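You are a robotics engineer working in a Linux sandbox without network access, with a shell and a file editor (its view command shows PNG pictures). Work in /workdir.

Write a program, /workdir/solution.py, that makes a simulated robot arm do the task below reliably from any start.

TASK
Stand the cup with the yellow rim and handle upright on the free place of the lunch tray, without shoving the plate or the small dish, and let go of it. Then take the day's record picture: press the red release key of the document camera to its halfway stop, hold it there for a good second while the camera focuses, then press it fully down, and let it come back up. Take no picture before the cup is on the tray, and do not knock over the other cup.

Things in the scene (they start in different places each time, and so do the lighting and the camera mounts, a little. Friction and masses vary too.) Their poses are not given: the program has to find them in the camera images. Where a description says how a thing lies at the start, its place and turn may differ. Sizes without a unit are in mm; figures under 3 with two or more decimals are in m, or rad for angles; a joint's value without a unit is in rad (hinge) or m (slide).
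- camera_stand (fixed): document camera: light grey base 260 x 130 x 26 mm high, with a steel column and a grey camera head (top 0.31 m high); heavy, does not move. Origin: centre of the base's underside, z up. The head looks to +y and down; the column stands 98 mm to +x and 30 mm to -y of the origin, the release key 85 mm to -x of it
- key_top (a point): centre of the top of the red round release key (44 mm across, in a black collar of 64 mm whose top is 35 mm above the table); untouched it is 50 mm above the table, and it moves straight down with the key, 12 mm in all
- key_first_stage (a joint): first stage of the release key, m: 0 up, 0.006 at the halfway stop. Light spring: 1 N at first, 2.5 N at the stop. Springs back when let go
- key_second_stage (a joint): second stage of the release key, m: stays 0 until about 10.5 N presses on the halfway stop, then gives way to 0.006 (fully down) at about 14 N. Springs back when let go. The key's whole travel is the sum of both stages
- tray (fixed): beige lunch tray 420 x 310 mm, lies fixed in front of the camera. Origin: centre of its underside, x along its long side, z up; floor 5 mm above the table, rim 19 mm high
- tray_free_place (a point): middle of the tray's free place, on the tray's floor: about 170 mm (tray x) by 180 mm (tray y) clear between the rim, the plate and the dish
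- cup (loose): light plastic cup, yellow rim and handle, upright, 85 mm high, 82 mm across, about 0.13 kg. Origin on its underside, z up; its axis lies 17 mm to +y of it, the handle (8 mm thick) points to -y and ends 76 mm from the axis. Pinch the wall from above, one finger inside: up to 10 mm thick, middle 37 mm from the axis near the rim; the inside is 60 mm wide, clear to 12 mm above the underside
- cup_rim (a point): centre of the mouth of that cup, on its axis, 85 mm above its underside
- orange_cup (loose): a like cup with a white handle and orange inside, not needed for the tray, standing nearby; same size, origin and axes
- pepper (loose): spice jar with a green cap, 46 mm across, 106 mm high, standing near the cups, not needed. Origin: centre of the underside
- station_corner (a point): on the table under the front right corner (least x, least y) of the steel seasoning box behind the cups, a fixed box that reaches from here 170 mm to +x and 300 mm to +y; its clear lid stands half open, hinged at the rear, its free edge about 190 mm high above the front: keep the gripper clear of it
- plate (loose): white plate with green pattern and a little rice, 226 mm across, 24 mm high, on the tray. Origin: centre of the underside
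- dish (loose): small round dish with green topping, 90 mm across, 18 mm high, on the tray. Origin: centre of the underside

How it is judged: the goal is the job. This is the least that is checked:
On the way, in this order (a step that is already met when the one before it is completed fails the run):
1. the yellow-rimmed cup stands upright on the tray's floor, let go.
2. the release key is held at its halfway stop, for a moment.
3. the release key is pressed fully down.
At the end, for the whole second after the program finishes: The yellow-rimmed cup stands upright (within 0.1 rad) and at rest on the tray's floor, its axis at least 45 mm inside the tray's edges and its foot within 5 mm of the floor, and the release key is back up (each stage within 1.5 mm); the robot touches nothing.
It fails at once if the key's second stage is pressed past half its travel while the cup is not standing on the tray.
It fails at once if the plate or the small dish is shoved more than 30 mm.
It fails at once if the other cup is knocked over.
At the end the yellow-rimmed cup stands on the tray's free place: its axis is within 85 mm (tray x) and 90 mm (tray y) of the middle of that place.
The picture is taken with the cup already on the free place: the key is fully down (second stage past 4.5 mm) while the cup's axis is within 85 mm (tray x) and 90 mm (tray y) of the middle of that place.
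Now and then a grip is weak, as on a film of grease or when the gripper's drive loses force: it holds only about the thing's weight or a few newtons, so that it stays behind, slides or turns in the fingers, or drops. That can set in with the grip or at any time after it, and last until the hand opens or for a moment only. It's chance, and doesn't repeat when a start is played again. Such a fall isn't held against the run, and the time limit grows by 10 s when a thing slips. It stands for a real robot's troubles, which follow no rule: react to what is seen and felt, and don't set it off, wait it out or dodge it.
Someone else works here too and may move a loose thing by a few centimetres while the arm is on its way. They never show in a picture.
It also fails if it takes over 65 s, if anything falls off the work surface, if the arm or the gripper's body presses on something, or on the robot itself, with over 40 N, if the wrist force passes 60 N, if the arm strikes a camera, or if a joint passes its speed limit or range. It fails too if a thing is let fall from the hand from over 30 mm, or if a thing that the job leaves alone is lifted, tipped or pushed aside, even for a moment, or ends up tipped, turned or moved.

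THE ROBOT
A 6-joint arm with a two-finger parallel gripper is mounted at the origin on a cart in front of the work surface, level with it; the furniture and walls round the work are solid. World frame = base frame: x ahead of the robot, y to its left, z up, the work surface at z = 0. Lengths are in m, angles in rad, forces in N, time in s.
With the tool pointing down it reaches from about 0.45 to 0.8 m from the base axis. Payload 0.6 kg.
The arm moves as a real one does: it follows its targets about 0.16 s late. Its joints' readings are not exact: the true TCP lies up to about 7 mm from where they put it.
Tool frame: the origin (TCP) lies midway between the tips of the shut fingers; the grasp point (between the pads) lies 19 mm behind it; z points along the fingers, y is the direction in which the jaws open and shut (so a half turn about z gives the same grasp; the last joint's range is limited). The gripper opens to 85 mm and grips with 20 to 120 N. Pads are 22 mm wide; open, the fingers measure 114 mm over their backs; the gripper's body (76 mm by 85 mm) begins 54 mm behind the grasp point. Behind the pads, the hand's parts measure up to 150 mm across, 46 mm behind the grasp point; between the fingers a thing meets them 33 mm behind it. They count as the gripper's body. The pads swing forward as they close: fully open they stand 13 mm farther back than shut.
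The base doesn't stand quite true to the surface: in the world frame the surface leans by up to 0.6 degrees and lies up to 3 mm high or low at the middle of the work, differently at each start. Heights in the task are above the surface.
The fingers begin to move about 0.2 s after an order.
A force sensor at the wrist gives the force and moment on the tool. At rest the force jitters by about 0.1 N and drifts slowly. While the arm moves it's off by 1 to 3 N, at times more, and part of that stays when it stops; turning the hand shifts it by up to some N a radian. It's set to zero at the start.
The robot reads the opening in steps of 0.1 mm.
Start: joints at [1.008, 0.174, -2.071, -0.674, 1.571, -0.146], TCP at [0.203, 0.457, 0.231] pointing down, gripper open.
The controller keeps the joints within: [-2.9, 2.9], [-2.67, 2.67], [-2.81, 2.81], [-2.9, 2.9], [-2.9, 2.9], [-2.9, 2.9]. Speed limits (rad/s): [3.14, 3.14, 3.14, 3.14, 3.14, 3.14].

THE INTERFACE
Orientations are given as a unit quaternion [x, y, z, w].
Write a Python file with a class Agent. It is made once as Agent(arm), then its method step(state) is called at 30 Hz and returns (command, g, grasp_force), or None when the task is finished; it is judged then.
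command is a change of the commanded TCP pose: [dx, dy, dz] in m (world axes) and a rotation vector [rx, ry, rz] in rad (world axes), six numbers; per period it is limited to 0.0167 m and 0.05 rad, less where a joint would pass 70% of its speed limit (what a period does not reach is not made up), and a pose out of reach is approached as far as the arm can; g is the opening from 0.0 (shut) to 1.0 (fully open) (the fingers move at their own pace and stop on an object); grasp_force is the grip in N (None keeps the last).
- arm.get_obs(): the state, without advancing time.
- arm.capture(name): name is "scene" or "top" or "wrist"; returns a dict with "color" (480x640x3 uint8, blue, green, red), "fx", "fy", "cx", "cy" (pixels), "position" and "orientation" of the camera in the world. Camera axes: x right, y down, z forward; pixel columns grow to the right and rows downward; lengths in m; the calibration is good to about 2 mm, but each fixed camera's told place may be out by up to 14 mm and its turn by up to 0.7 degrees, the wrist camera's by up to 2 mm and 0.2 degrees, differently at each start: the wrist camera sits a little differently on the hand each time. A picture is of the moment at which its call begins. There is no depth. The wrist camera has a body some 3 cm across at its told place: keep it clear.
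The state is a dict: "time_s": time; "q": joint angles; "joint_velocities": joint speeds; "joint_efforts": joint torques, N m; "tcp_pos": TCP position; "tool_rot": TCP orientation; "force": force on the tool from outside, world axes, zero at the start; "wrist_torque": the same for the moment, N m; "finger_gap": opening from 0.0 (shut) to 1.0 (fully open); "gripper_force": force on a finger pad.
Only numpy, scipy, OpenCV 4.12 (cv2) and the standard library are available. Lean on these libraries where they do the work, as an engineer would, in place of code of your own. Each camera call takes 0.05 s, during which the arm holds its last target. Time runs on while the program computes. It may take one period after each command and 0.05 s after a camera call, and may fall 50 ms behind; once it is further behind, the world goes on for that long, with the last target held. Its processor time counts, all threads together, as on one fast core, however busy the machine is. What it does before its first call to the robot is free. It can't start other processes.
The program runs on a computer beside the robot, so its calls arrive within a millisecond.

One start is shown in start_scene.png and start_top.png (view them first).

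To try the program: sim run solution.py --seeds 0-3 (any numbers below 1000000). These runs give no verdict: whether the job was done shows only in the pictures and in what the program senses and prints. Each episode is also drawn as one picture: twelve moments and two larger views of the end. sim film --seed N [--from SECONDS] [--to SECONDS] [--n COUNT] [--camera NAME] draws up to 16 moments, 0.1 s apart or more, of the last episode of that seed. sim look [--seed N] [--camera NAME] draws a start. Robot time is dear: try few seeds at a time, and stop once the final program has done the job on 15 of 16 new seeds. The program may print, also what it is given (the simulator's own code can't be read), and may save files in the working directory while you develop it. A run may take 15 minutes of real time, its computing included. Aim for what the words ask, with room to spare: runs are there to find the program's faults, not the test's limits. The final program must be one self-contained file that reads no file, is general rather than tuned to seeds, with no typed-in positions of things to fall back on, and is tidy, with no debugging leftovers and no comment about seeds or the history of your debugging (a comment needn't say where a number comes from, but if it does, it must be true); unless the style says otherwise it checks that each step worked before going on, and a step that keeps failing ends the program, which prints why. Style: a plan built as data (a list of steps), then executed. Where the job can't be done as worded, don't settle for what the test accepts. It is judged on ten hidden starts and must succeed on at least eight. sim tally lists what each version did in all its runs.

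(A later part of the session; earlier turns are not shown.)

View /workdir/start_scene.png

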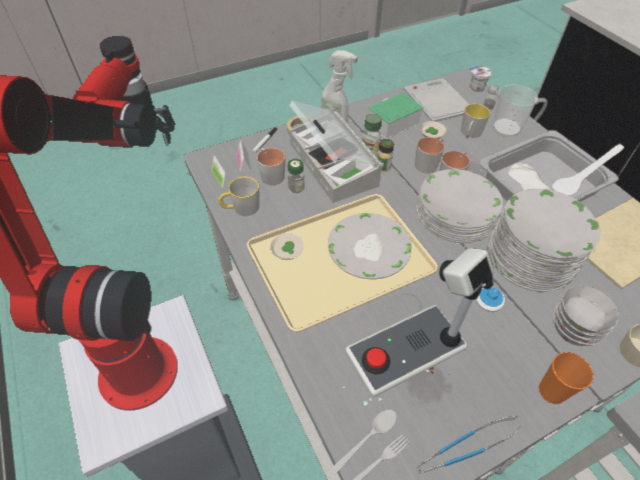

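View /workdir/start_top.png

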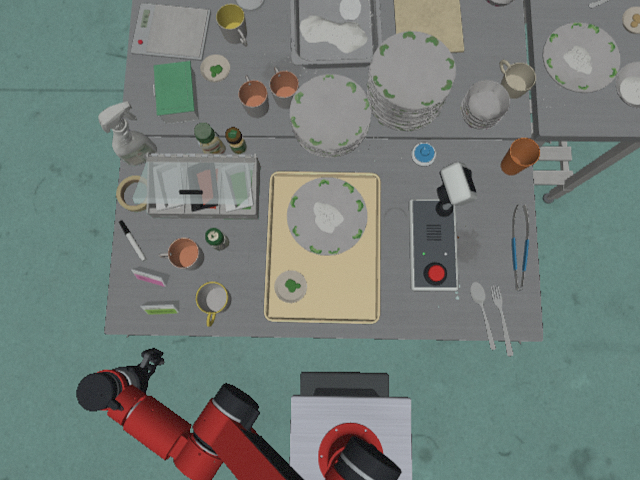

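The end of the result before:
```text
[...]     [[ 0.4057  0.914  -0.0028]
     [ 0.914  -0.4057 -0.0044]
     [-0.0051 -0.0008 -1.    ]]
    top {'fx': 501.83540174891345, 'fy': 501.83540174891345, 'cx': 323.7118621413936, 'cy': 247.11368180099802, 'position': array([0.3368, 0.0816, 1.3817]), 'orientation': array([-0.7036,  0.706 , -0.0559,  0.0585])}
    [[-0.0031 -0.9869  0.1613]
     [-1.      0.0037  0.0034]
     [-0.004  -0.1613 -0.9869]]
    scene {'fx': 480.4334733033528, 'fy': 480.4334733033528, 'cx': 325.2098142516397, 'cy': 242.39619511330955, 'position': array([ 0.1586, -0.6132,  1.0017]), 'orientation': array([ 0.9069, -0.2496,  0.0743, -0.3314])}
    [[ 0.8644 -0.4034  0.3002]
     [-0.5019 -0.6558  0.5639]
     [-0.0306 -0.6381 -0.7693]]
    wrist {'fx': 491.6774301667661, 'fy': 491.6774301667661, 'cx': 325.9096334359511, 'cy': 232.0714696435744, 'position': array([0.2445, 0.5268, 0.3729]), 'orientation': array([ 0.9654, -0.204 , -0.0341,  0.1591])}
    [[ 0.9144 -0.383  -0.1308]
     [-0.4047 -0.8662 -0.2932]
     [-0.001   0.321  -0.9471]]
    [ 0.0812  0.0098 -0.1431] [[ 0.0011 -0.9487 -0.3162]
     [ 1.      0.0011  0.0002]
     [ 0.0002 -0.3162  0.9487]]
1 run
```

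```bash
cd /workdir; for s in $(seq 6 29); do sim look --seed $s --camera top >/dev/null; done; python3 -c "
import cv2,numpy as np
a=[cv2.imread(f'pics/look_{i}.png')[110:370,90:560] for i in range(9,33)]
cv2.imwrite('m.png',np.vstack([np.hstack(a[i:i+4]) for i in range(0,24,4)]))
a=cv2.imread('pics/look_1.png')[110:370,90:560]
cv2.imwrite('m2.png',cv2.resize(a,None,fx=3.5,fy=3.5,interpolation=cv2.INTER_CUBIC))
"
```

View /workdir/m.png

View /workdir/m2.png

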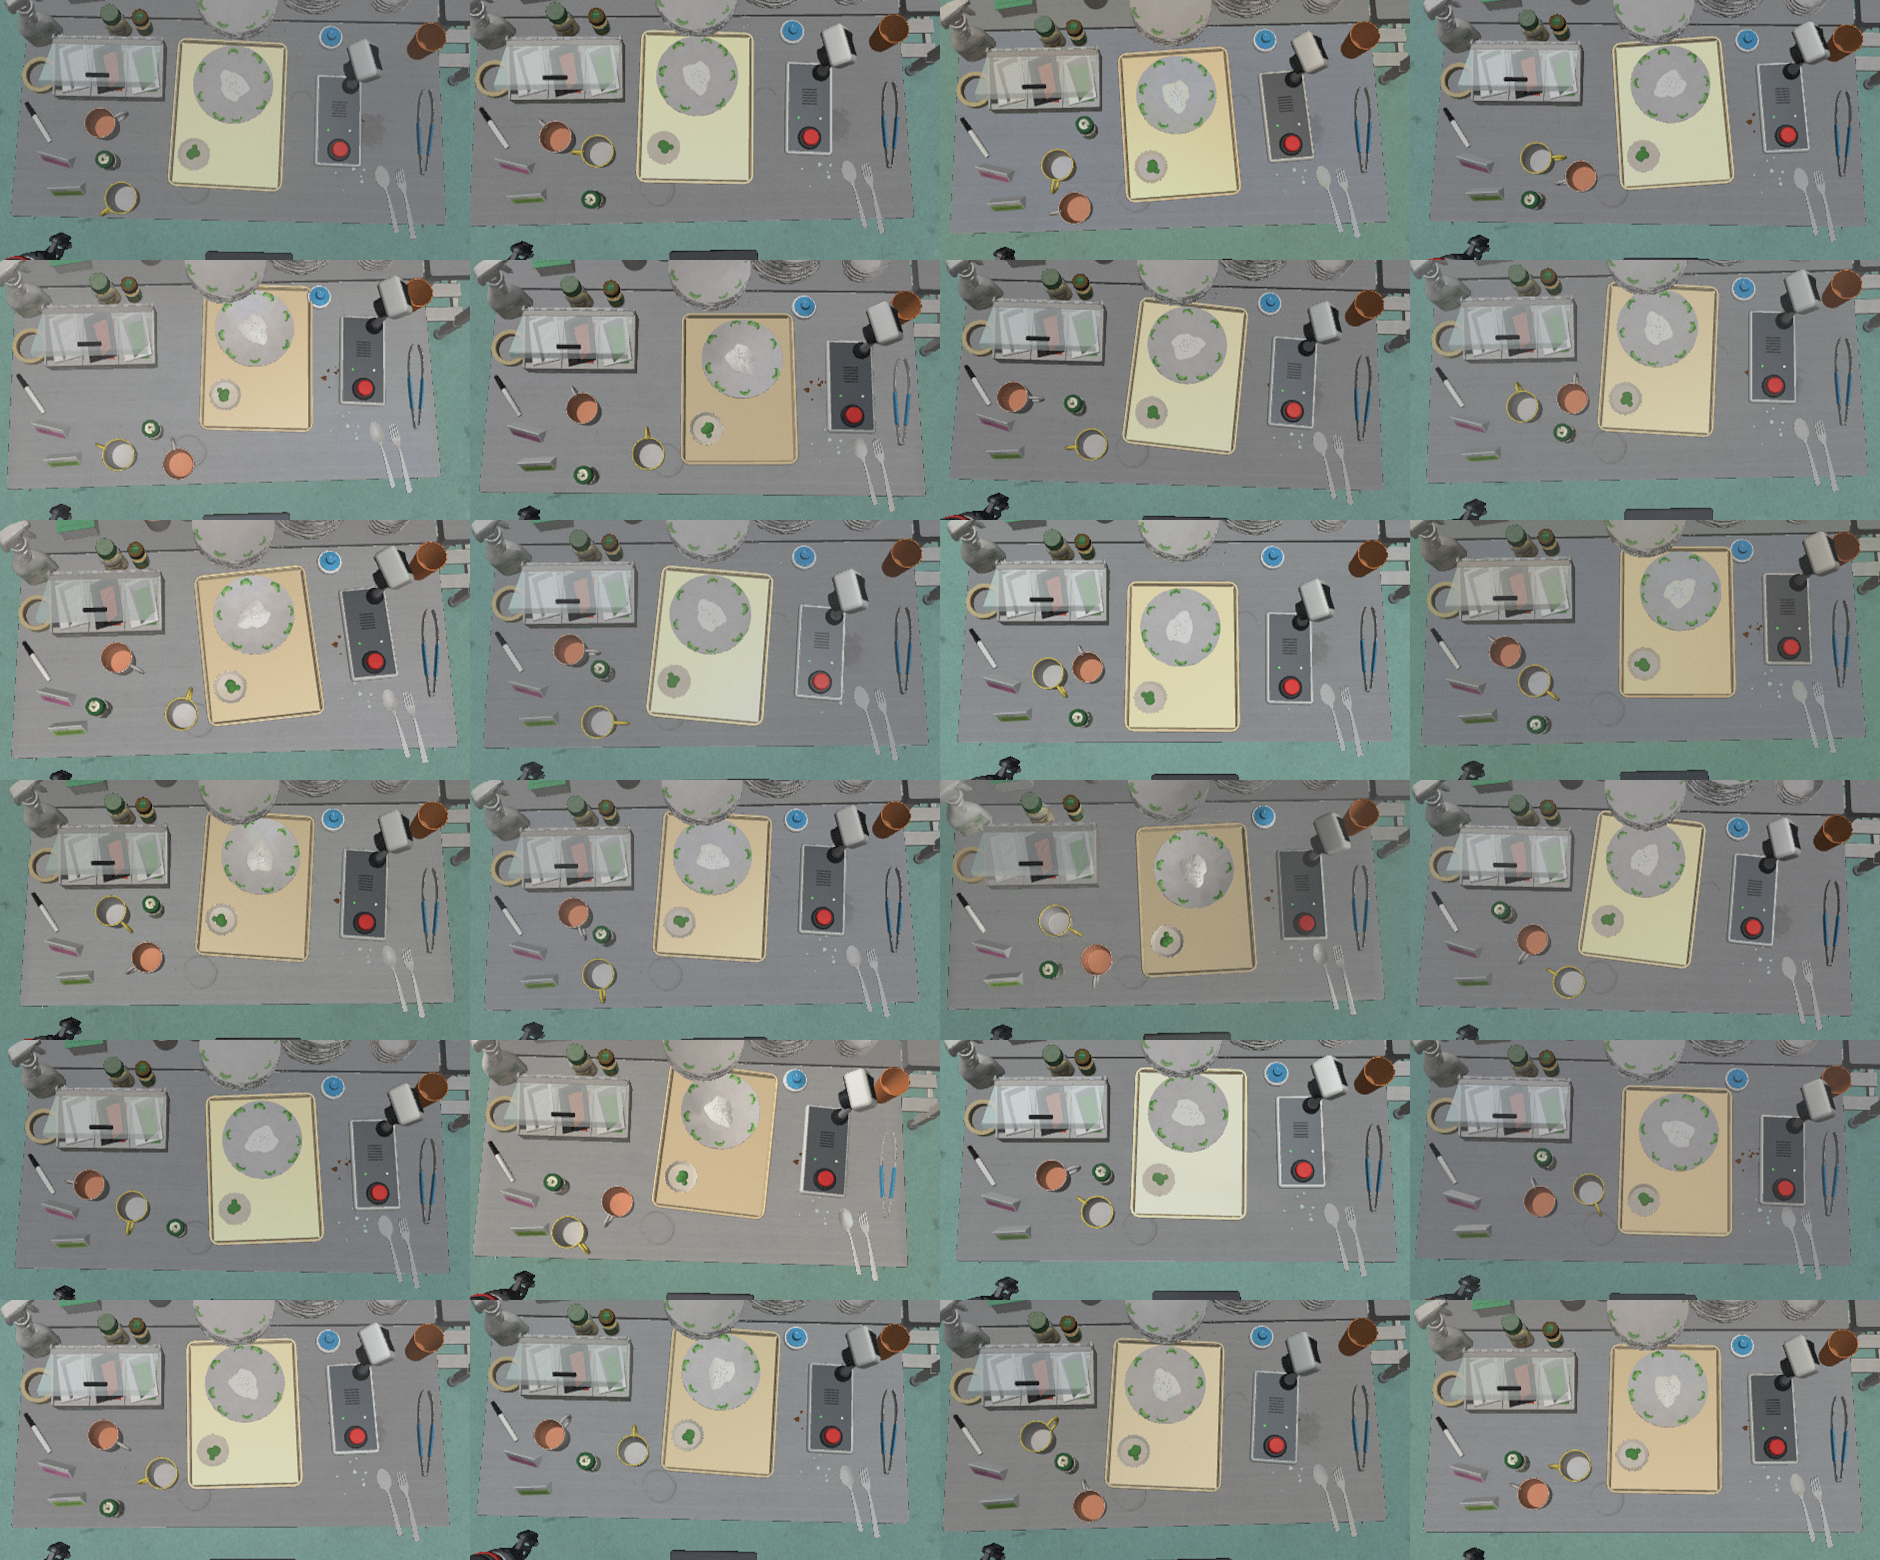

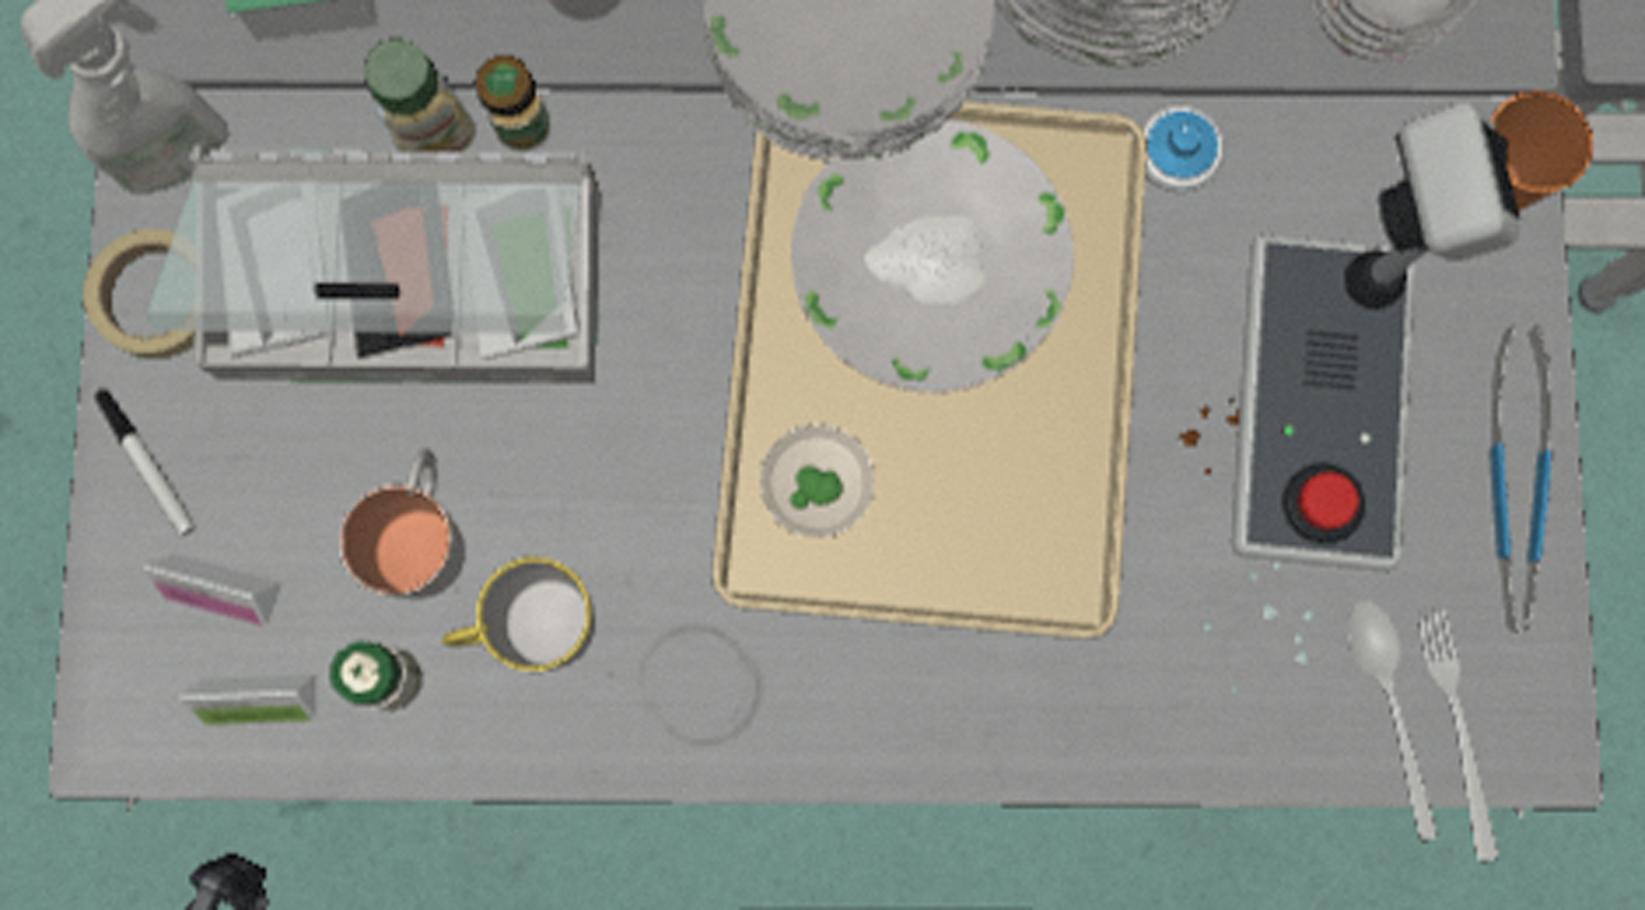

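```bash
cd /workdir; cat > dev/probe1.py <<'E'
import numpy as np, pickle, cv2
from scipy.spatial.transform import Rotation as R
def down(yaw): return R.from_euler('z',yaw)*R.from_euler('x',np.pi)
def bp(c,u,v,z):
    d=R.from_quat(c['orientation']).apply([(u-c['cx'])/c['fx'],(v-c['cy'])/c['fy'],1]); p=np.array(c['position'])
    return p+d*(z-p[2])/d[2]
class Agent:
    def __init__(s,arm): s.arm=arm; s.g=1.0; s.gen=s.run(); s.log=[]; s.pics={}; s.tag=''
    def step(s,st):
        s.st=st; s.log.append((s.tag,st))
        try: c=next(s.gen)
        except StopIteration:
            pickle.dump((s.log,s.pics),open('/workdir/dev/p1.pkl','wb')); return None
        return c,s.g,40
    def wait(s,t):
        for i in range(int(t*30)): yield np.zeros(6)
    def move(s,p,yaw,T):
        d=np.r_[np.array(p)-s.st['tcp_pos'],(down(yaw)*R.from_quat(s.st['tool_rot']).inv()).as_rotvec()]
        n=int(T*30); u=np.linspace(0,1,n+1); f=np.diff(u*u*(3-2*u))
        for k in f: yield d*k
        yield from s.wait(.5)
        print(s.tag,np.round(s.st['tcp_pos']-p,4),np.round(s.st['q'],2),np.round(s.st['force'],2))
    def pic(s,n):
        for c in('wrist','top','scene'): s.pics[n+'_'+c]=(s.arm.capture(c),s.st)
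    def run(s):
        c=s.arm.capture('top'); s.pic('start')
        cup=bp(c,243,286,.085); key=bp(c,469,252,.05); free=bp(c,372,256,.005); print(cup,key,free)
        s.tag='tray'; yield from s.move([free[0]+.02,free[1]+.03,.28],0,2.5); s.pic('tray')
        s.tag='key'; yield from s.move([key[0]-.02,key[1],.15],0,2); s.pic('key')
        s.g=0
        yield from s.move([key[0],key[1],.09],0,1); s.pic('key2')
        s.g=.4
        yield from s.move([key[0]-.03,key[1],.22],0,1)
        s.tag='cup'; yield from s.move([cup[0],cup[1],.22],0,2.5); s.pic('cup')
        yield from s.move([cup[0],cup[1]-.037,.13],0,1); s.pic('cup2')
        yield from s.move([cup[0],cup[1]-.037,.11],0,.5); s.pic('cup3')
E
sim run dev/probe1.py --seeds 0; python3 -c "
import pickle,cv2,numpy as np
l,p=pickle.load(open('dev/p1.pkl','rb'))
a=[p[k][0]['color'] for k in ['tray_wrist','key_wrist','key2_wrist','cup_wrist','cup2_wrist','cup3_wrist','tray_top','cup3_top','cup3_scene']]
cv2.imwrite('m.png',np.vstack([np.hstack(a[i:i+3]) for i in (0,3,6)]))
"
```

View /workdir/m.png

```text
seed 0: ran (16.4 s)
  peaks (forces smoothed over 0.04 s; joint_speed as a share of its limit): {'wrist_N': 0.82, 'joint_speed': 0.25}
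  printed:
    [0.44753252 0.29523388 0.085     ] [ 0.53968298 -0.30331182  0.05      ] [ 0.5363197  -0.04732339  0.005     ]
    tray [0.0005 0.0013 0.0011] [-0.16  0.24 -1.78 -0.46  1.57 -0.16] [ 0.49 -0.31 -0.28]
    key [ 0.0003 -0.      0.0002] [-0.65  0.57 -1.82 -0.82  1.57 -0.65] [ 0.33 -0.12 -0.31]
    key [-0.0001 -0.0004  0.0001] [-0.63  0.74 -1.79 -0.95  1.57 -0.63] [ 0.57 -0.36 -0.1 ]
    key [-0.0003  0.0003 -0.0008] [-0.66  0.42 -1.76 -0.61  1.57 -0.66] [ 0.12 -0.47 -0.2 ]
    cup [ 0.0003 -0.0004  0.0006] [ 0.45  0.28 -1.97 -0.68  1.57  0.45] [ 0.72 -0.4  -0.3 ]
    cup [0.0001 0.0004 0.0003] [ 0.38  0.46 -2.15 -1.05  1.57  0.38] [ 0.19 -0.27  0.02]
    cup [-0.0001 -0.0001 -0.0002] [ 0.38  0.52 -2.17 -1.12  1.57  0.38] [ 0.23 -0.25 -0.41]
seed 0 drawn, picture: /workdir/pics/film_2_0.png
1 run
```

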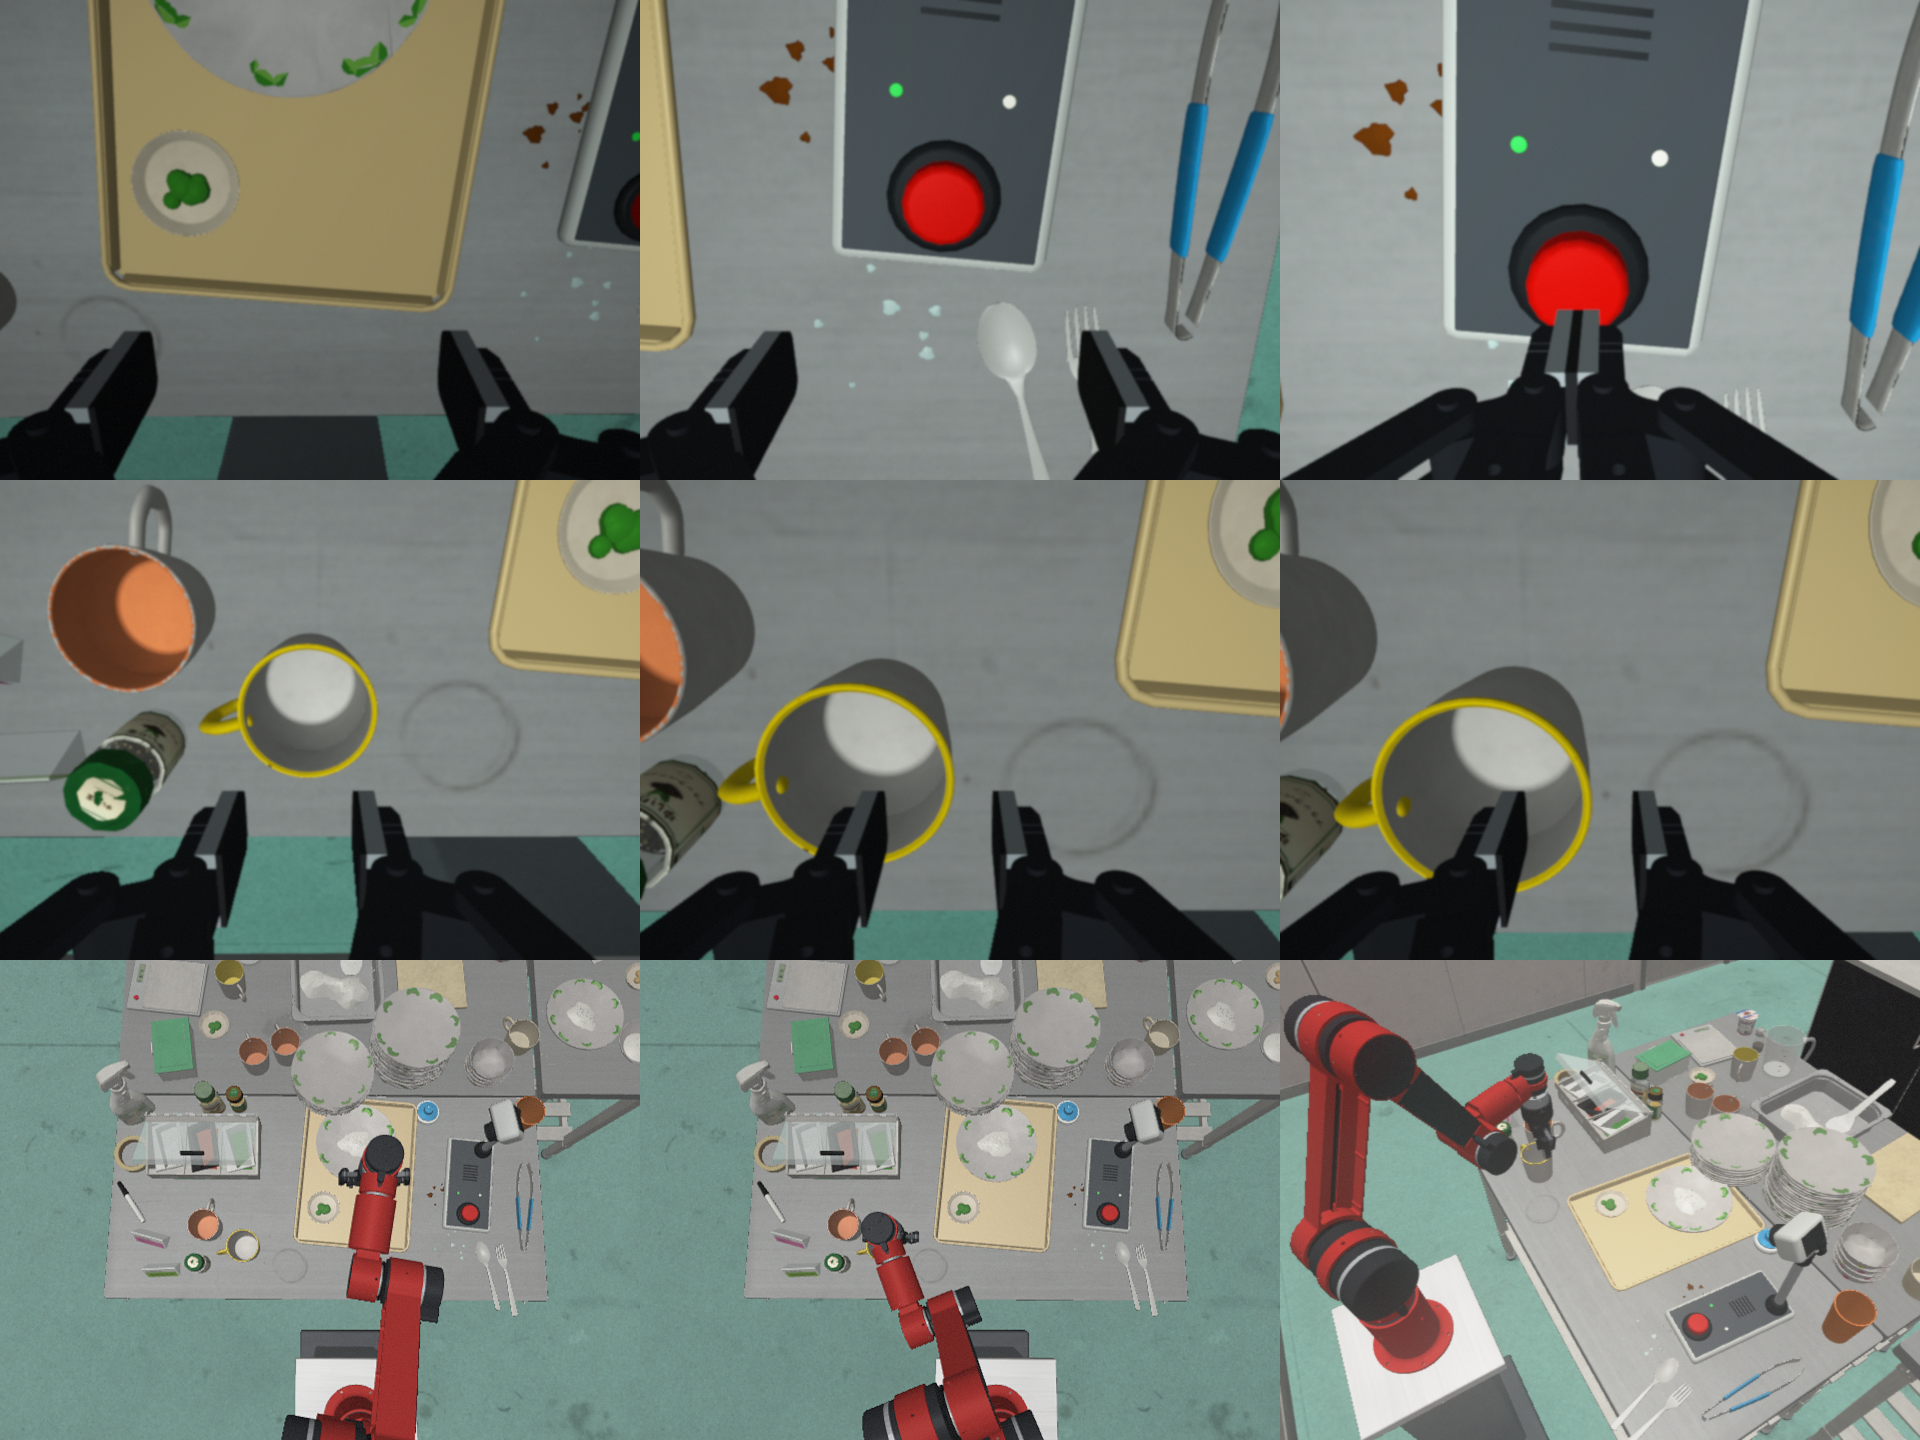

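```bash
cd /workdir; for s in $(seq 6 29); do sim look --seed $s --camera scene >/dev/null; done; ls pics | wc -l
cat > dev/vis.py <<'E'
import numpy as np, cv2
from scipy.spatial.transform import Rotation
CELL=0.002
GRID_MIN=np.array([0.2,-0.7]); GRID_SHAPE=(400,700)
GRID=GRID_MIN+CELL*np.stack(np.indices(GRID_SHAPE),-1)
RAD=np.linalg.norm(GRID,axis=-1)
class View:
    def __init__(s,shot):
        s.bgr=shot['color']; s.pos=np.asarray(shot['position'],float); s.rot=Rotation.from_quat(shot['orientation']).as_matrix()
        s.K=np.array([[shot['fx'],0,shot['cx']],[0,shot['fy'],shot['cy']],[0,0,1]])
        im=s.bgr.astype(np.float32)+4
        px=im[::8,::8].reshape(-1,3); grey=px[(np.ptp(px,axis=1)<0.16*px.max(1))&(px.max(1)>50)]
        w=np.median(grey/grey.mean(1,keepdims=True),axis=0)
        b,g,r=cv2.split(im/w); v=np.maximum(np.maximum(r,g),b)+10
        s.yellow=(np.minimum(r,g)-b)/v; s.red=(r-np.maximum(g,b))/v; s.green=(g-np.maximum(r,b))/v; s.w=w
    def plan(s,img,z):
        H=s.K@s.rot.T@np.array([[0,CELL,GRID_MIN[0]-s.pos[0]],[CELL,0,GRID_MIN[1]-s.pos[1]],[0,0,z-s.pos[2]]])
        return cv2.warpPerspective(img,H,GRID_SHAPE[::-1],flags=cv2.INTER_LINEAR|cv2.WARP_INVERSE_MAP)
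def band(a,b):
    n=int(np.ceil(b/CELL)); r=CELL*np.hypot(*np.mgrid[-n:n+1,-n:n+1]); k=((r>=a)&(r<=b)).astype(np.float32); return k/k.sum()
def mean(img,a,b): return cv2.filter2D(img,-1,band(a,b),borderType=cv2.BORDER_CONSTANT)
def peak(sc,n=2):
    sc=np.where((RAD>.33)&(RAD<.85),sc,-1).copy(); out=[]
    for k in range(n):
        i=np.unravel_index(sc.argmax(),sc.shape); out.append((round(float(sc[i]),2),GRID[i].round(3)))
        sc[np.linalg.norm(GRID-GRID[i],axis=-1)<.06]=-1
    return out
E
cat > dev/t1.py <<'E'
import sys; sys.path.insert(0,'dev')
from vis import *; import pickle
l,p=pickle.load(open('dev/p1.pkl','rb'))
tiles=[];t2=[]
for i in list(range(1,7))+list(range(9,33)):
    c=dict(p['start_top'][0]); c['color']=cv2.imread(f'pics/look_{i}.png'); v=View(c)
    y=np.clip(v.plan(v.yellow,.085),0,1)
    cup=mean(y,.036,.043)-np.maximum(mean(y,0,.032),mean(y,.047,.055))
    r=np.clip(v.plan(v.red,.085),0,.3); org=mean(r,0,.036)-2*mean(r,.046,.056)
    g=np.clip(v.plan(v.green,.106),0,.3); pep=mean(g,.013,.022)-mean(g,.028,.036)-.5*mean(g,0,.008)
    r=np.clip(v.plan(v.red,.05),0,1); key=mean(r,0,.02)-2*mean(r,.026,.034)
    f=lambda a:' '.join(f'{s:.2f}{tuple(x.tolist())}' for s,x in a)
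    print(i,'cup',f(peak(cup)),'|org',f(peak(org)),'|pep',f(peak(pep)),'|key',f(peak(key)))
    if i>8:
        tiles.append(np.clip(v.plan(v.yellow,.01)*700+40,0,255).astype(np.uint8)[50:350,200:500])
        c=dict(p['start_scene'][0]); c['color']=cv2.imread(f'pics/look_{i+24}.png'); v=View(c)
        t2.append(np.clip(v.plan(v.yellow,.01)*700+40,0,255).astype(np.uint8)[50:350,200:500])
cv2.imwrite('m.png',np.vstack([np.hstack(tiles[i:i+6]) for i in range(0,24,6)]))
cv2.imwrite('m2.png',np.vstack([np.hstack(t2[i:i+6]) for i in range(0,24,6)]))
E
python3 dev/t1.py
```

View /workdir/m.png

View /workdir/m2.png

```text
57
1 cup 0.22(0.45, 0.298) 0.06(0.394, 0.35) |org 0.28(0.504, 0.4) 0.13(0.542, -0.29) |pep 0.24(0.406, 0.418) 0.08(0.792, -0.024) |key 0.65(0.538, -0.304) 0.11(0.202, 0.62)
2 cup 0.23(0.436, 0.258) 0.05(0.512, 0.254) |org 0.29(0.576, 0.268) 0.13(0.55, -0.26) |pep 0.23(0.442, 0.36) 0.08(0.726, 0.11) |key 0.64(0.566, -0.27) 0.13(0.204, 0.632)
3 cup 0.23(0.42, 0.394) 0.07(0.478, 0.348) |org 0.28(0.502, 0.304) 0.13(0.554, -0.272) |pep 0.23(0.55, 0.448) 0.08(0.784, -0.01) |key 0.66(0.548, -0.284) 0.15(0.212, 0.606)
4 cup 0.22(0.566, 0.424) 0.05(0.498, 0.406) |org 0.29(0.464, 0.34) 0.13(0.536, -0.286) |pep 0.24(0.364, 0.338) 0.07(0.622, 0.066) |key 0.62(0.532, -0.304) 0.16(0.212, 0.602)
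5 cup 0.24(0.506, 0.28) 0.07(0.546, 0.214) |org 0.28(0.546, 0.454) 0.13(0.56, -0.254) |pep 0.23(0.368, 0.378) 0.08(0.702, 0.108) |key 0.66(0.554, -0.266) 0.06(0.724, 0.444)
6 cup 0.24(0.398, 0.404) 0.08(0.436, 0.34) |org 0.29(0.568, 0.306) 0.12(0.452, -0.196) |pep 0.24(0.498, 0.366) 0.08(0.686, 0.112) |key 0.60(0.468, -0.208) 0.14(0.21, 0.61)
9 cup 0.22(0.392, 0.378) 0.06(0.322, 0.402) |org 0.26(0.588, 0.438) 0.12(0.522, -0.188) |pep 0.19(0.492, 0.42) 0.07(0.518, 0.204) |key 0.56(0.522, -0.196) 0.15(0.214, 0.6)
10 cup 0.23(0.514, 0.366) 0.06(0.548, 0.42) |org 0.28(0.552, 0.474) 0.13(0.56, -0.192) |pep 0.24(0.388, 0.374) 0.08(0.782, 0.15) |key 0.63(0.554, -0.2) 0.13(0.204, 0.654)
11 cup 0.22(0.478, 0.39) 0.06(0.408, 0.36) |org 0.29(0.368, 0.34) 0.12(0.522, -0.216) |pep 0.22(0.58, 0.318) 0.08(0.728, 0.122) |key 0.64(0.538, -0.23) 0.10(0.2, 0.63)
12 cup 0.24(0.496, 0.368) 0.08(0.46, 0.302) |org 0.29(0.448, 0.248) 0.12(0.564, -0.284) |pep 0.24(0.388, 0.376) 0.08(0.752, -0.032) |key 0.63(0.56, -0.3) 0.17(0.218, 0.592)
13 cup 0.21(0.402, 0.384) 0.04(0.394, 0.46) |org 0.28(0.376, 0.228) 0.12(0.562, -0.264) |pep 0.20(0.466, 0.3) 0.08(0.806, 0.0) |key 0.62(0.58, -0.266) 0.10(0.208, 0.628)
14 cup 0.23(0.404, 0.23) 0.06(0.474, 0.2) |org 0.28(0.52, 0.402) 0.13(0.502, -0.298) |pep 0.24(0.35, 0.392) 0.08(0.728, -0.04) |key 0.66(0.506, -0.314) 0.11(0.206, 0.644)
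15 cup 0.24(0.428, 0.3) 0.05(0.38, 0.36) |org 0.28(0.552, 0.51) 0.12(0.514, -0.22) |pep 0.24(0.532, 0.348) 0.07(0.646, 0.12) |key 0.60(0.518, -0.232) 0.16(0.216, 0.602)
16 cup 0.21(0.526, 0.404) 0.05(0.6, 0.386) |org 0.27(0.546, 0.272) 0.13(0.59, -0.258) |pep 0.20(0.458, 0.296) 0.07(0.784, -0.018) |key 0.59(0.586, -0.266) 0.14(0.208, 0.618)
17 cup 0.22(0.404, 0.222) 0.06(0.454, 0.164) |org 0.29(0.55, 0.392) 0.13(0.538, -0.276) |pep 0.24(0.42, 0.44) 0.08(0.734, 0.054) |key 0.65(0.542, -0.292) 0.07(0.73, 0.432)
18 cup 0.22(0.382, 0.36) 0.06(0.418, 0.294) |org 0.26(0.57, 0.44) 0.12(0.496, -0.214) |pep 0.18(0.518, 0.356) 0.07(0.72, 0.01) |key 0.53(0.488, -0.226) 0.12(0.212, 0.628)
19 cup 0.23(0.508, 0.416) 0.08(0.434, 0.402) |org 0.29(0.522, 0.312) 0.12(0.46, -0.214) |pep 0.24(0.392, 0.33) 0.08(0.622, -0.012) |key 0.64(0.474, -0.226) 0.18(0.216, 0.588)
20 cup 0.19(0.488, 0.372) 0.06(0.418, 0.344) |org 0.25(0.564, 0.448) 0.13(0.564, -0.294) |pep 0.17(0.376, 0.36) 0.07(0.8, -0.044) |key 0.59(0.582, -0.31) 0.12(0.208, 0.626)
21 cup 0.23(0.568, 0.41) 0.07(0.496, 0.392) |org 0.29(0.446, 0.31) 0.12(0.536, -0.254) |pep 0.24(0.582, 0.302) 0.07(0.722, -0.066) |key 0.65(0.54, -0.266) 0.16(0.218, 0.588)
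22 cup 0.21(0.402, 0.36) 0.06(0.344, 0.31) |org 0.26(0.562, 0.428) 0.12(0.56, -0.224) |pep 0.18(0.502, 0.35) 0.07(0.712, -0.016) |key 0.63(0.554, -0.236) 0.11(0.212, 0.618)
23 cup 0.21(0.542, 0.398) 0.07(0.544, 0.322) |org 0.29(0.438, 0.286) 0.12(0.536, -0.256) |pep 0.23(0.412, 0.406) 0.08(0.742, 0.08) |key 0.52(0.538, -0.268) 0.10(0.202, 0.632)
24 cup 0.22(0.382, 0.28) 0.04(0.382, 0.354) |org 0.26(0.49, 0.374) 0.12(0.534, -0.196) |pep 0.17(0.568, 0.46) 0.07(0.558, 0.182) |key 0.62(0.526, -0.206) 0.09(0.208, 0.642)
25 cup 0.24(0.474, 0.352) 0.06(0.404, 0.324) |org 0.28(0.53, 0.464) 0.12(0.496, -0.288) |pep 0.24(0.418, 0.236) 0.08(0.704, -0.044) |key 0.64(0.512, -0.302) 0.11(0.2, 0.632)
26 cup 0.22(0.408, 0.438) 0.07(0.336, 0.416) |org 0.29(0.486, 0.31) 0.12(0.556, -0.228) |pep 0.23(0.536, 0.476) 0.08(0.8, 0.008) |key 0.65(0.55, -0.24) 0.17(0.214, 0.606)
27 cup 0.25(0.46, 0.286) 0.05(0.466, 0.36) |org 0.28(0.554, 0.408) 0.13(0.578, -0.25) |pep 0.22(0.56, 0.274) 0.08(0.734, 0.13) |key 0.62(0.574, -0.262) 0.18(0.216, 0.602)
28 cup 0.21(0.518, 0.23) 0.06(0.476, 0.168) |org 0.27(0.486, 0.356) 0.12(0.53, -0.28) |pep 0.18(0.602, 0.35) 0.07(0.746, -0.026) |key 0.59(0.524, -0.292) 0.14(0.216, 0.616)
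29 cup 0.23(0.456, 0.274) 0.06(0.396, 0.32) |org 0.28(0.558, 0.428) 0.12(0.56, -0.234) |pep 0.22(0.368, 0.404) 0.07(0.734, 0.126) |key 0.61(0.556, -0.244) 0.14(0.21, 0.632)
30 cup 0.23(0.516, 0.272) 0.05(0.574, 0.306) |org 0.28(0.558, 0.49) 0.12(0.54, -0.25) |pep 0.24(0.486, 0.39) 0.08(0.774, 0.096) |key 0.64(0.558, -0.258) 0.24(0.212, 0.598)
31 cup 0.22(0.554, 0.448) 0.04(0.572, 0.374) |org 0.28(0.372, 0.302) 0.12(0.536, -0.18) |pep 0.24(0.484, 0.37) 0.08(0.74, 0.044) |key 0.60(0.532, -0.186) 0.13(0.206, 0.65)
32 cup 0.24(0.476, 0.266) 0.06(0.436, 0.33) |org 0.29(0.402, 0.37) 0.13(0.512, -0.254) |pep 0.24(0.49, 0.422) 0.08(0.754, 0.05) |key 0.65(0.528, -0.268) 0.07(0.736, 0.422)
```

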